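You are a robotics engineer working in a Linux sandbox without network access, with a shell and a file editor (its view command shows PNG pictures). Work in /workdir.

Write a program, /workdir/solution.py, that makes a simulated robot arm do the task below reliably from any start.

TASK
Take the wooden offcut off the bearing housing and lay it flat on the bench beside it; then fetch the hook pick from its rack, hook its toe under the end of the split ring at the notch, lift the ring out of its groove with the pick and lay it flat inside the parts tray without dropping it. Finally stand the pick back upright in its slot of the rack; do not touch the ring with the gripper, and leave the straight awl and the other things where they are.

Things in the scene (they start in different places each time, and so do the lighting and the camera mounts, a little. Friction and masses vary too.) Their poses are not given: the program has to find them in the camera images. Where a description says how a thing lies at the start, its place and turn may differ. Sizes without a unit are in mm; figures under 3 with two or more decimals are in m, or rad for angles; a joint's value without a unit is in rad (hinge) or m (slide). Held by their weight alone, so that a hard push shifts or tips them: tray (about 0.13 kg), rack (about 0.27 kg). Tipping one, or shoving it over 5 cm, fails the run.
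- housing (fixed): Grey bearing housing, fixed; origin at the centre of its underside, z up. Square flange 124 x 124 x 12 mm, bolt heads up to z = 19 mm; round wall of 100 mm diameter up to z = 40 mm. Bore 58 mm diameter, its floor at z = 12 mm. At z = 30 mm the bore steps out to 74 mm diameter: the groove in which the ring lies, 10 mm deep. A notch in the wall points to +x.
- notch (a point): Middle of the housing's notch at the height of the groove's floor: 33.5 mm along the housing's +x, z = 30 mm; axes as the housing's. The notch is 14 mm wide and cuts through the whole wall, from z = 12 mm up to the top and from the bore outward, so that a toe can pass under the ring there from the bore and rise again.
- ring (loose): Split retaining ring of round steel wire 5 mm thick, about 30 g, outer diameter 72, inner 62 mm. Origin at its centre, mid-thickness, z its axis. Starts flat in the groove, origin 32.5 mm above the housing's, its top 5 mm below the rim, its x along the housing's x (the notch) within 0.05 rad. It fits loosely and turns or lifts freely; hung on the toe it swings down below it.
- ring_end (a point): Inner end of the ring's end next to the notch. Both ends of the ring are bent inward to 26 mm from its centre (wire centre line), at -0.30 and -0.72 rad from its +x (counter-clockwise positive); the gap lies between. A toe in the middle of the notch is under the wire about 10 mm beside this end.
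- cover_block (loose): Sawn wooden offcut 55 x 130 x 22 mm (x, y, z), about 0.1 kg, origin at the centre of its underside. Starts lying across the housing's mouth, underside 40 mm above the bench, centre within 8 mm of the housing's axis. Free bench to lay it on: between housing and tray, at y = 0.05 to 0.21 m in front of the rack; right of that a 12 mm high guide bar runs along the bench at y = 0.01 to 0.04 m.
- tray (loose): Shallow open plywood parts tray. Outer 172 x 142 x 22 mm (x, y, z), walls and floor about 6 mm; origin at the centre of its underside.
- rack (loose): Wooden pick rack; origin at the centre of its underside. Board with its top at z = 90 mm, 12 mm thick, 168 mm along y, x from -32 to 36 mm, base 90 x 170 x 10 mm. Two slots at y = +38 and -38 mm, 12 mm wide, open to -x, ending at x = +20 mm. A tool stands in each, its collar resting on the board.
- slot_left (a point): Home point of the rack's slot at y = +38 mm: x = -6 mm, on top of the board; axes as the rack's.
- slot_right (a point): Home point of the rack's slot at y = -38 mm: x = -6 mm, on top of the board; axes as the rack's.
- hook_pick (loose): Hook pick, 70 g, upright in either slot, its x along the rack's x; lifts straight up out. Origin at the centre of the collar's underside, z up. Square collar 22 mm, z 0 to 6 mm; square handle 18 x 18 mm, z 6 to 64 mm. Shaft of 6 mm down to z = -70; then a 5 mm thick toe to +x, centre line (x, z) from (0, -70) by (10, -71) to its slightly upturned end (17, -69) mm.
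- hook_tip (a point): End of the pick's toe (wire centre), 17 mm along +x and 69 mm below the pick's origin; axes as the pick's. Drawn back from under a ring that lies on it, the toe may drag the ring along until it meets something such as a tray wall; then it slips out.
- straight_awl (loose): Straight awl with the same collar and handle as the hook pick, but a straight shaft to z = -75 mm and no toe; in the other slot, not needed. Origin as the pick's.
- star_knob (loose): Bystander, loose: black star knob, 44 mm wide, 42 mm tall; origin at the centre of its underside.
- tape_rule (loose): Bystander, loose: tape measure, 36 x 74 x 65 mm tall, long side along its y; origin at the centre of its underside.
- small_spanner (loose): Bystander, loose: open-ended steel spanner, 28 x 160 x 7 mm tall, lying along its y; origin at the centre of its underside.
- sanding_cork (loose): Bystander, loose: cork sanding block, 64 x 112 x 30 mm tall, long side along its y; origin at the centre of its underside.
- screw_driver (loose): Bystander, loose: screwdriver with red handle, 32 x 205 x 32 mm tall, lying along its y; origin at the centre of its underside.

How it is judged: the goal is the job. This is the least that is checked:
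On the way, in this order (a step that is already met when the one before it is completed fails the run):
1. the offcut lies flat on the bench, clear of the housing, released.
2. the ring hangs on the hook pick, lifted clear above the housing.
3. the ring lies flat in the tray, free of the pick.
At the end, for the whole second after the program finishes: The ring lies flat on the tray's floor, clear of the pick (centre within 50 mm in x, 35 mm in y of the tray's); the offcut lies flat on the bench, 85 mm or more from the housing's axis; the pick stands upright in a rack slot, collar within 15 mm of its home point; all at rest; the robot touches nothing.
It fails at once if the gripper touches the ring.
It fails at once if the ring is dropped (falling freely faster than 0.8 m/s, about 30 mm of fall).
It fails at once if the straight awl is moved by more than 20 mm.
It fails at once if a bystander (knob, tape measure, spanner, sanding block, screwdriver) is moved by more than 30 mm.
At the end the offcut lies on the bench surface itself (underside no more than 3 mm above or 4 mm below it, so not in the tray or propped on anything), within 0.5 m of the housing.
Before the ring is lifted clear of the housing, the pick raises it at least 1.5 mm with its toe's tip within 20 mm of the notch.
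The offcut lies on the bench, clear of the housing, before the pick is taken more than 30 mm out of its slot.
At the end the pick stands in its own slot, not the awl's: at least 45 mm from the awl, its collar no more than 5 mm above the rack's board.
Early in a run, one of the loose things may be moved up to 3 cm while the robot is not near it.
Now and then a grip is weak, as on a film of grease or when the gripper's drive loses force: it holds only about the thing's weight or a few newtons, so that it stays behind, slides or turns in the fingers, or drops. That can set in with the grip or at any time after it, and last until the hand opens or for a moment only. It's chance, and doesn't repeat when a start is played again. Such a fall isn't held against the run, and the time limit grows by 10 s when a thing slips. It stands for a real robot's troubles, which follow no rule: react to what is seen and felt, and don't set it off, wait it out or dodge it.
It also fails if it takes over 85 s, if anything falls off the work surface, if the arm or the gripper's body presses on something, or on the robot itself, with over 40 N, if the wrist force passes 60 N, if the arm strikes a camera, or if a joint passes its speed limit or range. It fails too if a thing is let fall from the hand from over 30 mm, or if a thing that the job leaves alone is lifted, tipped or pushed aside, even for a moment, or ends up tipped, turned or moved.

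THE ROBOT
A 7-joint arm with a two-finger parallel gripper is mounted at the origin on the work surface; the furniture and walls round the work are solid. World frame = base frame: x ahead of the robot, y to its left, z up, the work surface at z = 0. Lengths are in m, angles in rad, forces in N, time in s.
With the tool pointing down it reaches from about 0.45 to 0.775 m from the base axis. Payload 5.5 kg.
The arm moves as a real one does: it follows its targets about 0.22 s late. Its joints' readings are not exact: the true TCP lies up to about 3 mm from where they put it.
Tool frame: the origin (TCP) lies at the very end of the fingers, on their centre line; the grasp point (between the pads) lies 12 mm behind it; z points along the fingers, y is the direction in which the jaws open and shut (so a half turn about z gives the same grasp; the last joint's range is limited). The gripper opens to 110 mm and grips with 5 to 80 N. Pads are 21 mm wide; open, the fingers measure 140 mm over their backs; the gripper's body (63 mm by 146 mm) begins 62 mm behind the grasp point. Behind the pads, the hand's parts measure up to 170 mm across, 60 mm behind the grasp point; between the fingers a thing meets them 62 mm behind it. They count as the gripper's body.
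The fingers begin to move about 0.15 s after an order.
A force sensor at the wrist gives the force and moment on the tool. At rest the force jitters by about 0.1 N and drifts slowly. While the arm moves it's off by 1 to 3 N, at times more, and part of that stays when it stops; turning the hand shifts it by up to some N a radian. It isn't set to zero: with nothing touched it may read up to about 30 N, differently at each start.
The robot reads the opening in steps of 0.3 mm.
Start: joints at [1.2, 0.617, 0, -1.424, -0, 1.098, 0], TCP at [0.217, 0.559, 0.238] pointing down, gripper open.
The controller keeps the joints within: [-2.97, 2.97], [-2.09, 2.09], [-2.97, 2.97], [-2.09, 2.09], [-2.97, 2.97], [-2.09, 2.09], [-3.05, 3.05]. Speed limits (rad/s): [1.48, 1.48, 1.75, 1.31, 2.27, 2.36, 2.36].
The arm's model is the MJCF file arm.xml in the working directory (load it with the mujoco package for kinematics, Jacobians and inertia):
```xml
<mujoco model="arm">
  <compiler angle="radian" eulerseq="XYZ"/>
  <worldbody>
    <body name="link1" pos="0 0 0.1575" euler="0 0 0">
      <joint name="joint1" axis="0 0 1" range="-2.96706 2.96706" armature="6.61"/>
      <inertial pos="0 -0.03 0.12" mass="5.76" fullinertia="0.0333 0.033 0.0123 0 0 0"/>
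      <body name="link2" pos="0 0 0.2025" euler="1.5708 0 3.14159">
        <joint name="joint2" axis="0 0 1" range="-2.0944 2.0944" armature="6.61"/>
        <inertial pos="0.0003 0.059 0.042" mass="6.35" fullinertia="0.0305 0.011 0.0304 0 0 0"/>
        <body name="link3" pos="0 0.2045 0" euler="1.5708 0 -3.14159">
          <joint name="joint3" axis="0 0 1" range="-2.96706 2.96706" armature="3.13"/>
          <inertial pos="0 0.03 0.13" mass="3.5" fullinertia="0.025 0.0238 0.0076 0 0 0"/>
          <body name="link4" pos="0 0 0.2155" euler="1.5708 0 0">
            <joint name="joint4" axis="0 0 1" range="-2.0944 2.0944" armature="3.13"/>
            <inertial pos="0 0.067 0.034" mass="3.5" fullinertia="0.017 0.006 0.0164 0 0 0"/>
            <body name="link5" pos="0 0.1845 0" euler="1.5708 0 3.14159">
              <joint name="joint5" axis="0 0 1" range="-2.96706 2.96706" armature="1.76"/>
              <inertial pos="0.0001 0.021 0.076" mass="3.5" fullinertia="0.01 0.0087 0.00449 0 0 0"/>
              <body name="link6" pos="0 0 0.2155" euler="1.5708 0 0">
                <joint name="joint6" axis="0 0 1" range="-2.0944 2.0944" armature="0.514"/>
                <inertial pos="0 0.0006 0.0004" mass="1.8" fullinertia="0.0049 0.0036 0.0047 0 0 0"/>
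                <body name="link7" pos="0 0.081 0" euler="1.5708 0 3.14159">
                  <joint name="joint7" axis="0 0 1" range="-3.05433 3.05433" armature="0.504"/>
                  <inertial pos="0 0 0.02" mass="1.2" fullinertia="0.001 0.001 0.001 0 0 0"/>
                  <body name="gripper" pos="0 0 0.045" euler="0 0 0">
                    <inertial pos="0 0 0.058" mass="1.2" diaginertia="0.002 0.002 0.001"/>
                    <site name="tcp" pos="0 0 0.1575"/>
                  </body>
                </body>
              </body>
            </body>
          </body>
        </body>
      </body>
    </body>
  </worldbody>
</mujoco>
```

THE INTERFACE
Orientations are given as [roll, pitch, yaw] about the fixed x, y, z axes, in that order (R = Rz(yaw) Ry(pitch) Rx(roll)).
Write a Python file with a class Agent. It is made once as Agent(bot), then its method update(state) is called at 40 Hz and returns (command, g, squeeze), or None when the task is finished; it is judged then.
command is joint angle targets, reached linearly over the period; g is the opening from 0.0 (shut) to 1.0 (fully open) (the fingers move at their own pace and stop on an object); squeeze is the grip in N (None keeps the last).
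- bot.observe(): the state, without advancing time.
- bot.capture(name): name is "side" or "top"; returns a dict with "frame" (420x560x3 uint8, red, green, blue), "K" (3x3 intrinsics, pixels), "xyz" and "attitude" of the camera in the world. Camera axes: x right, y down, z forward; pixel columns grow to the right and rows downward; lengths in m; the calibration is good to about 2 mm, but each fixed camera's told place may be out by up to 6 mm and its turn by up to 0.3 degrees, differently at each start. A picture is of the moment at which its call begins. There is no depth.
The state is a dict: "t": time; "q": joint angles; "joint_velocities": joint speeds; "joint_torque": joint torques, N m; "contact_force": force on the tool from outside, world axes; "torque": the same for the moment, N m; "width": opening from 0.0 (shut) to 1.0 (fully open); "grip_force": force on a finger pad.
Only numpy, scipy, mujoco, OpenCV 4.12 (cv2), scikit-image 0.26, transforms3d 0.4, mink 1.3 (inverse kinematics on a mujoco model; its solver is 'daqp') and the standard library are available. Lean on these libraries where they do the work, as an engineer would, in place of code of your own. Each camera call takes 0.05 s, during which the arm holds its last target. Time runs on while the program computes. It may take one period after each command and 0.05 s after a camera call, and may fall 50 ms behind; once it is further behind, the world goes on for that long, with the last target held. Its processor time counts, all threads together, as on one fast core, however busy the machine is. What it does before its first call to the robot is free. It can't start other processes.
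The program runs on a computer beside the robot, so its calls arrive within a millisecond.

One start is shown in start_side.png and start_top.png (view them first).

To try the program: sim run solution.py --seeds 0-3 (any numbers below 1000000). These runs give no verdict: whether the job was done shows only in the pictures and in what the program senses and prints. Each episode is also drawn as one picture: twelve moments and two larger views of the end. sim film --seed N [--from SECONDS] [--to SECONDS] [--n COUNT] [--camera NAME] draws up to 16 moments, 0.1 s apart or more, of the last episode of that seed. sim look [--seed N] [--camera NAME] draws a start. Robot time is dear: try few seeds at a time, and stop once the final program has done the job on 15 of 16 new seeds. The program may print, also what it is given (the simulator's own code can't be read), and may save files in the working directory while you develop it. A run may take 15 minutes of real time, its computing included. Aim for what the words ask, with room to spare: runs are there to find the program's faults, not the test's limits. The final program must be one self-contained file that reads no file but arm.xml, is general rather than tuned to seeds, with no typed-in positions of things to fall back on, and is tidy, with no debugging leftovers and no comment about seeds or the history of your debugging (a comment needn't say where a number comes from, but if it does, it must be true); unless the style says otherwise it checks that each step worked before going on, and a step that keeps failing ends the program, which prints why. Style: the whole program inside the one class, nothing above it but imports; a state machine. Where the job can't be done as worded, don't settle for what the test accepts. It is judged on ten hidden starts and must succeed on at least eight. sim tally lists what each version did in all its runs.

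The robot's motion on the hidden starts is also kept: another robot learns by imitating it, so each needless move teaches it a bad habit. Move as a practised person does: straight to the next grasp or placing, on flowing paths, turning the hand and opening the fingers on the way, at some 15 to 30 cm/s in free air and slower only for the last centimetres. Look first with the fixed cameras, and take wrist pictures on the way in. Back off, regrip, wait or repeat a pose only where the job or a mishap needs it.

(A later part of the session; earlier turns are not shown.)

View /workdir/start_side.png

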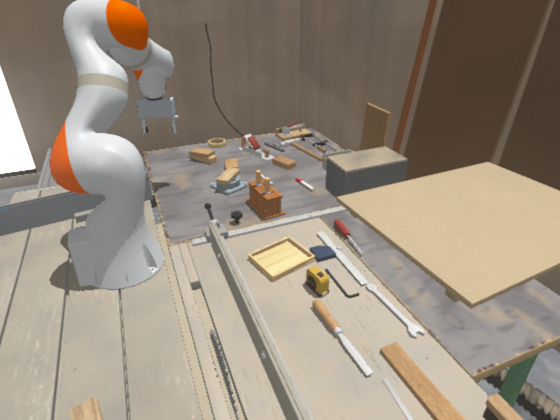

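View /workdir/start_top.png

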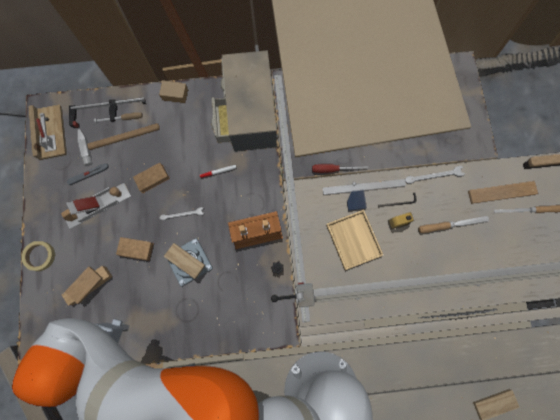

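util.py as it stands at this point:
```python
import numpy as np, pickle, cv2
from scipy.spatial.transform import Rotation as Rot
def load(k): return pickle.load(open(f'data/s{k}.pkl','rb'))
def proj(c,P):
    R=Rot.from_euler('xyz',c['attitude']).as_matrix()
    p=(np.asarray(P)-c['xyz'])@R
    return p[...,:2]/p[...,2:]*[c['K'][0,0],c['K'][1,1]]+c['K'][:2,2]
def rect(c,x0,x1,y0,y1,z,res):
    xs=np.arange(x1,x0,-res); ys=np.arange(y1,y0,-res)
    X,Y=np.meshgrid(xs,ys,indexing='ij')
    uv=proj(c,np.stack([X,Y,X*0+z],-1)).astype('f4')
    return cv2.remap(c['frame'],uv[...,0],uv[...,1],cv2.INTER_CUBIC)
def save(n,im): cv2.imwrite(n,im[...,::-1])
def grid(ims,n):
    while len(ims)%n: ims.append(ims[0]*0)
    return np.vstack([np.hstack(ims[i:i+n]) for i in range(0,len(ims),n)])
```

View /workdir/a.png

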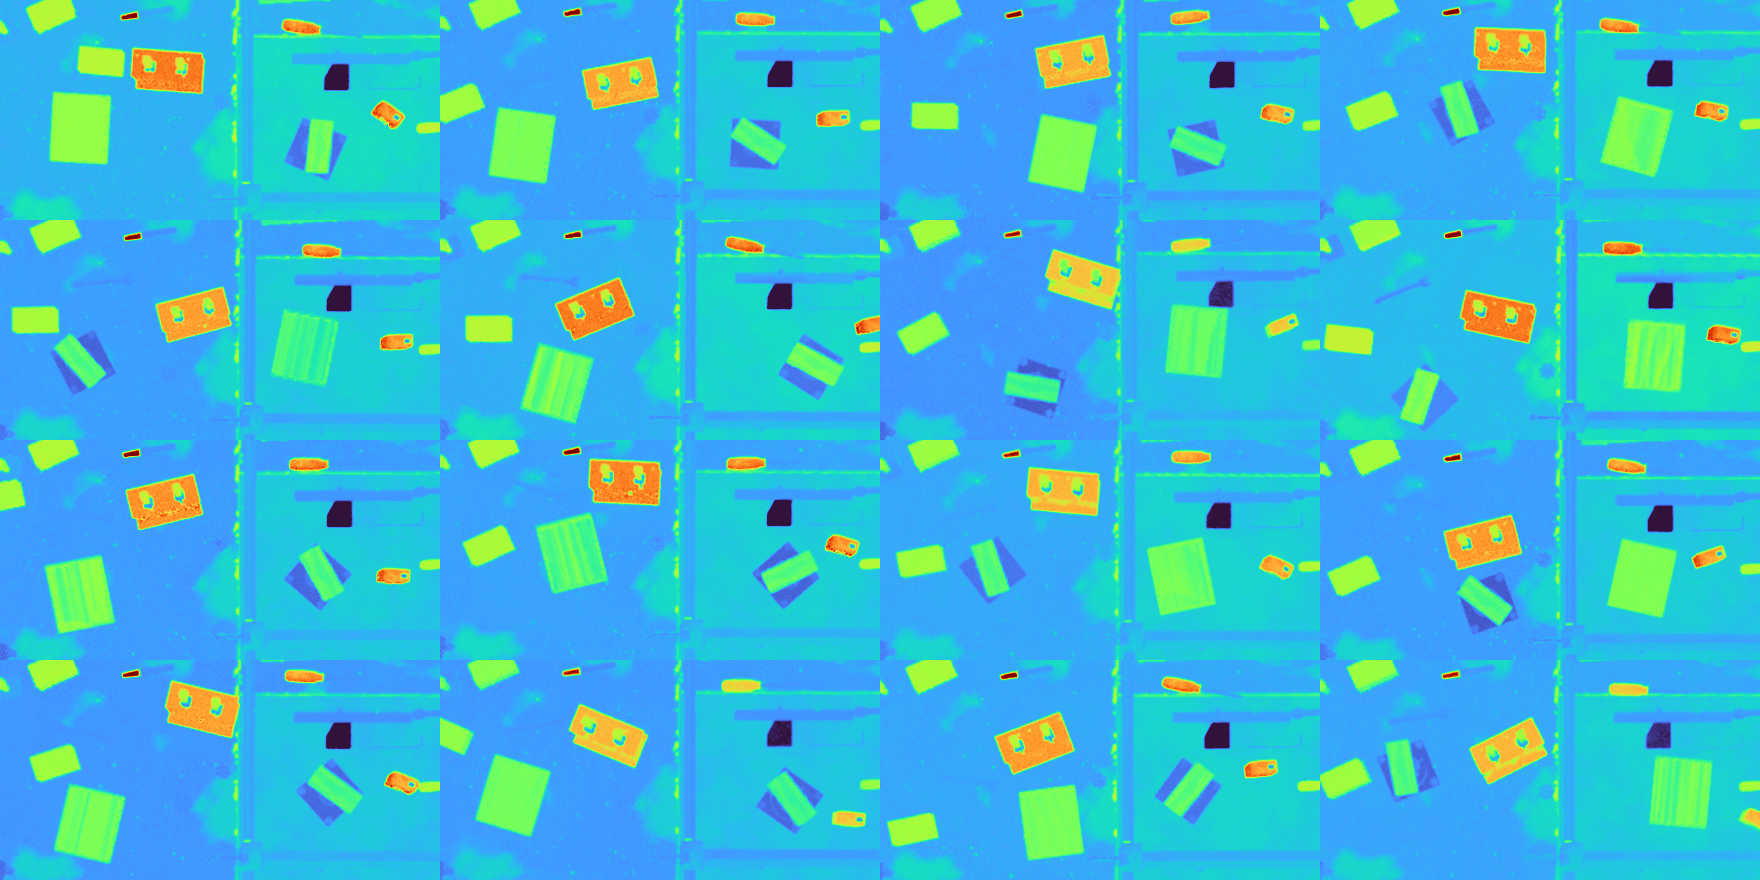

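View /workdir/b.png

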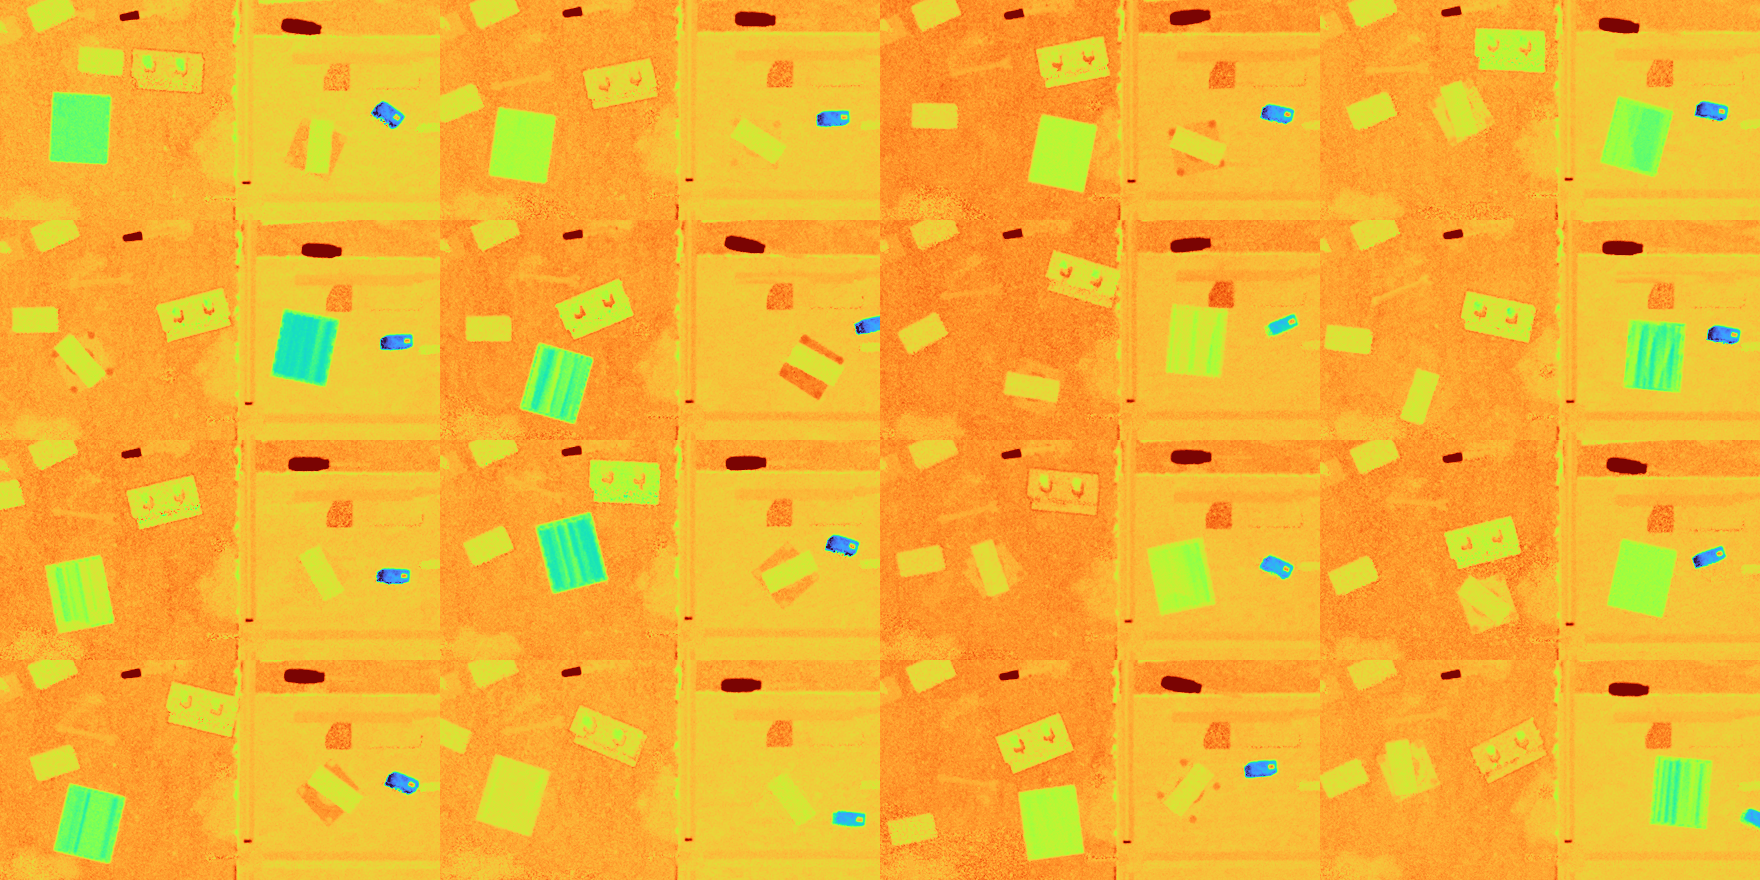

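```bash
cd /workdir; cat > core.py <<'E'
import itertools

import cv2
import mink
import mujoco
import numpy as np
from scipy.spatial.transform import Rotation


class Agent:
    DT = 0.025
    SHAPES = {
        "offcut": [(-.0275, .0275, -.065, .065, 0, .022)],
        "tray": [(-.086, .086, -.071, .071, 0, .022)],
        "housing": [(-.062, .062, -.062, .062, 0, .012)],
        "rack": [(-.045, .045, -.085, .085, 0, .010), (-.032, .036, -.084, .084, .078, .090),
                 (-.030, .026, -.082, .082, .010, .078)],
        "tool": [(-.009, .009, -.009, .009, .006, .064)],
    }
    PRIORS = {
        "top": [.003] * 3 + [.0025] * 3, "side": [.003] * 3 + [.0025] * 3, "arm": [.0012] * 7,
        "rack": [.02, .02, .2], "tray": [.02, .02, .2], "housing": [.02, .02, .2], "offcut": [.02, .02, .2],
        "held": [.01] * 3 + [.02] * 3,
    }

    def __init__(self, bot):
        cv2.setNumThreads(1)
        self.bot = bot
        self.model = mujoco.MjModel.from_xml_path("arm.xml")
        self.data = mujoco.MjData(self.model)
        ends = np.cumsum([len(p) for p in self.PRIORS.values()])
        self.at = {n: np.arange(e - len(p), e) for (n, p), e in zip(self.PRIORS.items(), ends)}
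        self.x = np.zeros(ends[-1])
        self.cov = np.diag(np.concatenate(list(self.PRIORS.values())) ** 2)
        self.offcut_z = .040

    @staticmethod
    def frame(xyz=(0, 0, 0), turn=(0, 0, 0)):
        T = np.eye(4)
        T[:3, :3] = cv2.Rodrigues(np.array(turn, float))[0]
        T[:3, 3] = xyz
        return T

    @staticmethod
    def apply(T, points):
        return np.asarray(points) @ T[:3, :3].T + T[:3, 3]

    def corners(self, box, T=np.eye(4)):
        return self.apply(T, list(itertools.product(box[0:2], box[2:4], box[4:6])))

    def kinematics(self, q):
        self.data.qpos[:] = q
        mujoco.mj_kinematics(self.model, self.data)
        mujoco.mj_comPos(self.model, self.data)
        T, jac = np.eye(4), np.zeros((6, 7))
        T[:3, :3], T[:3, 3] = self.data.site_xmat[0].reshape(3, 3), self.data.site_xpos[0]
        mujoco.mj_jacSite(self.model, self.data, jac[:3], jac[3:], 0)
        return T, jac

    def hand(self, x, kin):
        T, jac = kin
        error = jac @ x[self.at["arm"]]
        out = self.frame(turn=error[3:]) @ T
        out[:3, 3] = T[:3, 3] + error[:3]
        return out

    def place_of(self, name, x=None, kin=None):
        x = self.x if x is None else x
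        v = x[self.at[name]]
        if name == "held":
            return self.hand(x, kin) @ self.grasp @ self.frame(v[:3], v[3:])
        return self.frame((v[0], v[1], self.offcut_z if name == "offcut" else 0), (0, 0, v[2]))

    def forget(self, name, value, sigma=None):
        i = self.at[name]
        self.x[i] = value
        self.cov[i, :] = self.cov[:, i] = 0
        self.cov[i, i] = np.square(self.PRIORS[name] if sigma is None else sigma)

    def jacobian(self, f, x, names):
        r = f(x)
        jac = np.zeros((len(r), len(x)))
        for i in np.concatenate([self.at[n] for n in names]):
            nudged = x.copy()
            nudged[i] += 1e-6
            jac[:, i] = (f(nudged) - r) * 1e6
        return r, jac

    def posterior(self, x, r, jac, weight):
        gain = jac.T * weight
        cov = np.linalg.inv(np.linalg.inv(self.cov) + gain @ jac)
        return self.x - cov @ gain @ (r + jac @ (self.x - x)), cov

    def prepare(self, name, shot, q):
        rgb = shot["frame"].astype(np.float32)
        warm = np.log((rgb[..., 0] + 4) / (rgb[..., 2] + 4))
        return dict(name=name, K=shot["K"], xyz=np.array(shot["xyz"]), rgb=rgb, warm=warm, kin=self.kinematics(q),
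                    R=Rotation.from_euler("xyz", shot["attitude"]).as_matrix())

    def project(self, view, points, x=None):
        error = (self.x if x is None else x)[self.at[view["name"]]]
        p = (points - view["xyz"] - error[:3]) @ (cv2.Rodrigues(error[3:])[0] @ view["R"])
        return p[..., :2] / p[..., 2:] * np.diag(view["K"])[:2] + view["K"][:2, 2]

    @staticmethod
    def sample(image, uv):
        return cv2.remap(image, uv.astype(np.float32), None, cv2.INTER_LINEAR, borderMode=cv2.BORDER_REPLICATE)

    GRID = .003
    XS, YS = np.arange(.22, .88, GRID), np.arange(-.50, .68, GRID)

    def plan_view(self, view, image, z):
        X, Y = np.meshgrid(self.XS, self.YS)
        return self.sample(image, self.project(view, np.dstack([X, Y, np.full_like(X, z)])))

    def rectangles(self, plan, levels, size):
        """Blobs that look like a rectangle of the given size, as (misfit, x, y, yaw), best first."""
        found = []
        for level in levels:
            mask = cv2.morphologyEx((plan > level).astype(np.uint8), cv2.MORPH_OPEN, np.ones((3, 3)))
            for contour in cv2.findContours(mask, cv2.RETR_EXTERNAL, cv2.CHAIN_APPROX_SIMPLE)[0]:
                area = cv2.contourArea(contour)
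                if area < .5 * size[0] * size[1] / self.GRID ** 2:
                    continue
                (u, v), (a, b), angle = cv2.minAreaRect(contour)
                if (a > b) != (size[0] > size[1]):
                    a, b, angle = b, a, angle - 90
                misfit = np.abs(np.log((np.array([a, b]) + .5) * self.GRID / size)).sum() + 1 - area / (a * b)
                found.append((misfit, self.XS[0] + u * self.GRID, self.YS[0] + v * self.GRID, np.radians(angle)))
        return sorted(f for f in found if f[0] < .45)

    def search(self, view, name):
        z, size, levels = {"rack": (.05, (.098, .172), np.arange(.5, .9, .08)),
                           "tray": (.012, (.176, .146), np.arange(.16, .5, .04)),
                           "offcut": (self.offcut_z + .012, (.057, .132), np.arange(.12, .46, .03))}[name]
        plan = self.plan_view(view, view["warm"], z)
        plan -= np.percentile(plan[::4, ::4], 30)
        found = self.rectangles(plan, levels, size)
        if name == "offcut":
            def coolness(f):
                side = self.apply(self.frame((f[1], f[2], 0), (0, 0, f[3])), [(s * .045, t, 0) for s in (-1, 1) for t in (-.02, 0, .02)])
                return self.sample(plan, ((side[None, :, :2] - (self.XS[0], self.YS[0])) / self.GRID)).mean()
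            found.sort(key=lambda f: f[0] + 3 * coolness(f))
        if not found:
            return False
        _, x, y, yaw = found[0]
        self.forget(name, (x, y, (yaw + np.pi / 2) % np.pi - np.pi / 2))
        return True

    def outline(self, view, T, boxes, hiders, x):
        hulls = []
        for solid in [self.corners(b, T) for b in boxes] + hiders:
            uv = self.project(view, solid, x)
            order = cv2.convexHull(uv.astype(np.float32), returnPoints=False)[:, 0]
            uv, solid = uv[order], solid[order]
            step = np.roll(uv, -1, 0) - uv
            length = np.linalg.norm(step, axis=1)
            hulls.append((solid, uv, step[:, ::-1] * (1, -1) / length[:, None], length))
        points, normals, owner = [], [], []
        for k, (solid, uv, normal, length) in enumerate(hulls[:len(boxes)]):
            for a, b, n, span in zip(solid, np.roll(solid, -1, 0), normal, length):
                along = np.arange(1, span - .9, 1.)[:, None] / span
                points += list(a + along * (b - a))
                normals += [n] * len(along)
                owner += [k] * len(along)
        points, normals, owner = np.array(points), np.array(normals), np.array(owner)
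        pixels, free = self.project(view, points, x), np.ones(len(points), bool)
        for k, (_, uv, normal, _) in enumerate(hulls):
            outside = (pixels @ normal.T - (uv * normal).sum(1)).max(1)
            free &= (owner == k) | (outside > (.5 if k < len(boxes) else 1.5))
        return self.apply(np.linalg.inv(T), points[free]), normals[free]

    def fit(self, view, name, boxes, hiders=(), sign=1, contrast=.1, reaches=(4, 2.5, 2), need=.5):
        names = [view["name"], name] + (["arm"] if name == "held" else [])
        x = self.x
        for reach in reaches:
            points, normals = self.outline(view, self.place_of(name, x, view["kin"]), boxes, list(hiders), x)
            if len(points) < 15:
                return False

            def across(x):
                return (self.project(view, self.apply(self.place_of(name, x, view["kin"]), points), x) * normals).sum(1)

            pixels = self.project(view, self.apply(self.place_of(name, x, view["kin"]), points), x)
            steps = np.arange(-reach - 1.5, reach + 1.51, .25)
            profile = sign * self.sample(view["warm"], pixels[:, None] + steps[:, None] * normals[:, None])
            drop, steps = profile[:, :-6] - profile[:, 6:], steps[3:-3]
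            peak = 3 + np.argmax((drop * np.exp(-.5 * (steps / reach) ** 2))[:, 3:-3], 1)
            top = drop[np.arange(len(peak)), peak]
            mass = np.clip(drop - top[:, None] / 2, 0, None) * (np.abs(steps - steps[peak, None]) < 1.6) + 1e-9
            offset = (mass * steps).sum(1) / mass.sum(1)
            _, jac = self.jacobian(across, x, names)
            left = offset
            for scale in (reach, 1, .6):
                weight = (top > contrast / 2) / (1 + (left / scale) ** 2) ** 2
                new, cov = self.posterior(x, -offset, jac, weight)
                left = offset - jac @ (new - x)
            x = new
        good = (top > contrast / 2) & (np.abs(left) < 1)
        self.last = dict(pixels=pixels, found=pixels + normals * offset[:, None], good=good, left=left, points=points, normals=normals)
        if good.mean() < need:
            return False
        self.x, self.cov = x, cov
        return True

    def tool_boxes(self):
        T = self.place_of("rack")
        return [self.corners(self.SHAPES["tool"][0], T @ self.frame((-.006, y, .09))) for y in (-.038, .038)]
E
cat > t1.py <<'E'
from util import *
import core,time
q0=[1.2, 0.617, 0, -1.424, -0, 1.098, 0]
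def draw(v,lasts,c,w=40,h=30,z=6):
    u0,v0=int(c[0])-w,int(c[1])-h
    im=cv2.resize(v['rgb'][v0:v0+2*h,u0:u0+2*w].astype('u1'),None,fx=z,fy=z,interpolation=cv2.INTER_CUBIC)
    for L in lasts:
        for p,g in zip(L['pixels'],L['good']):
            cv2.circle(im,tuple(np.round((p-(u0,v0)+.5)*z-.5).astype(int)),1,(0,255,0) if g else (255,0,0),-1)
    return im
if __name__=='__main__':
  out={}
  for k in range(16):
    d=load(k);a=core.Agent(None)
    V={n:a.prepare(n,d[n],q0) for n in('top','side')}
    s=''
    t=time.process_time()
    for n in('rack','tray','offcut'):
        assert a.search(V['top'],n)
        for c in V:
            ok=a.fit(V[c],n,a.SHAPES[n],a.tool_boxes() if n=='rack' else [])
            out.setdefault(n+c,[]).append(draw(V[c],[a.last],a.last['pixels'].mean(0)))
            s+=' %s %.2f %.2f'%(n[0]+c[0],a.last['good'].mean(),a.last['left'][a.last['good']].mean())
    print(k,s,np.round(a.x[19:25],3),np.round(a.x[28:31],3),'%.3f'%(time.process_time()-t))
  save('a.png',grid(out['rackside'],4))
  save('b.png',grid(out['offcuttop'][:8]+out['offcutside'][:4]+out['racktop'][:4],4))
E
python t1.py
```

View /workdir/a.png

View /workdir/b.png

```text
0  rt 1.00 -0.28 rs 0.92 -0.20 tt 1.00 0.08 ts 1.00 0.02 ot 1.00 -0.04 os 1.00 -0.21 [ 0.627  0.224 -0.074  0.486  0.452 -0.055] [ 0.436 -0.149  1.469] 0.039
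1  rt 1.00 -0.11 rs 0.99 -0.27 tt 1.00 0.15 ts 0.96 0.02 ot 1.00 -0.16 os 1.00 -0.19 [ 0.588  0.197  0.193  0.435  0.451 -0.145] [ 0.443 -0.141 -0.572] 0.036
2  rt 1.00 -0.19 rs 0.80 -0.30 tt 1.00 0.15 ts 0.91 -0.17 ot 1.00 -0.11 os 1.00 -0.06 [ 0.645  0.169  0.191  0.419  0.199 -0.203] [ 0.434 -0.137 -0.382] 0.035
3  rt 1.00 -0.13 rs 0.98 -0.18 tt 1.00 0.08 ts 0.98 -0.28 ot 1.00 0.10 os 0.99 -0.07 [ 0.673  0.174 -0.047  0.459 -0.143 -0.267] [ 0.521  0.3   -1.24 ] 0.036
4  rt 1.00 -0.15 rs 0.99 -0.25 tt 0.90 -0.12 ts 0.99 -0.24 ot 1.00 -0.09 os 0.82 -0.04 [ 0.567  0.162  0.257  0.486 -0.117 -0.199] [ 0.448  0.444 -0.849] 0.036
5  rt 1.00 -0.26 rs 0.90 -0.40 tt 0.99 0.01 ts 0.96 -0.12 ot 1.00 -0.19 os 1.00 -0.03 [ 0.577  0.262  0.387  0.393  0.363 -0.275] [ 0.437 -0.283 -0.49 ] 0.036
6  rt 0.99 -0.19 rs 0.95 -0.35 tt 1.00 0.02 ts 0.99 -0.20 ot 1.00 0.09 os 1.00 0.04 [ 0.653  0.148 -0.299  0.503 -0.136 -0.097] [ 0.384  0.274 -0.171] 0.035
7  rt 1.00 -0.14 rs 1.00 -0.29 tt 0.98 -0.18 ts 0.98 -0.27 ot 1.00 -0.02 os 1.00 -0.05 [ 0.561  0.205 -0.214  0.466 -0.188 -0.081] [0.36  0.399 1.243] 0.035
8  rt 1.00 -0.30 rs 0.87 -0.26 tt 1.00 0.07 ts 1.00 -0.18 ot 1.00 -0.11 os 0.99 -0.34 [0.642 0.24  0.232 0.414 0.46  0.198] [ 0.462 -0.146 -1.051] 0.037
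9  rt 1.00 -0.27 rs 0.95 -0.22 tt 1.00 0.14 ts 1.00 -0.02 ot 1.00 0.06 os 1.00 -0.29 [ 0.688  0.187 -0.05   0.514  0.325  0.251] [ 0.462 -0.218  0.46 ] 0.040
10  rt 1.00 -0.16 rs 0.97 -0.16 tt 1.00 -0.01 ts 1.00 -0.10 ot 1.00 -0.12 os 0.79 -0.14 [ 0.67   0.192 -0.09   0.461 -0.102  0.204] [ 0.476  0.374 -1.237] 0.039
11  rt 1.00 -0.18 rs 0.93 -0.20 tt 1.00 -0.05 ts 0.94 -0.05 ot 1.00 0.17 os 1.00 -0.15 [ 0.549  0.243  0.247  0.463 -0.156 -0.218] [ 0.402  0.239 -0.646] 0.040
12  rt 1.00 -0.28 rs 0.95 -0.41 tt 1.00 0.09 ts 1.00 -0.04 ot 1.00 -0.20 os 1.00 -0.23 [ 0.674  0.146 -0.242  0.39   0.434 -0.233] [ 0.472 -0.181 -0.627] 0.041
13  rt 1.00 -0.16 rs 0.93 -0.16 tt 1.00 0.15 ts 1.00 0.03 ot 1.00 -0.13 os 1.00 -0.28 [ 0.606  0.229 -0.391  0.461  0.475 -0.297] [ 0.448 -0.223 -0.919] 0.035
14  rt 1.00 -0.30 rs 1.00 -0.29 tt 1.00 0.16 ts 0.92 0.00 ot 1.00 0.14 os 1.00 -0.17 [0.59  0.257 0.363 0.394 0.221 0.133] [ 0.472 -0.122  0.893] 0.038
15  rt 1.00 -0.14 rs 0.98 -0.35 tt 1.00 -0.15 ts 0.99 -0.31 ot 1.00 -0.18 os 0.78 -0.13 [ 0.573  0.181  0.46   0.472 -0.254 -0.094] [ 0.529  0.443 -1.381] 0.038
```

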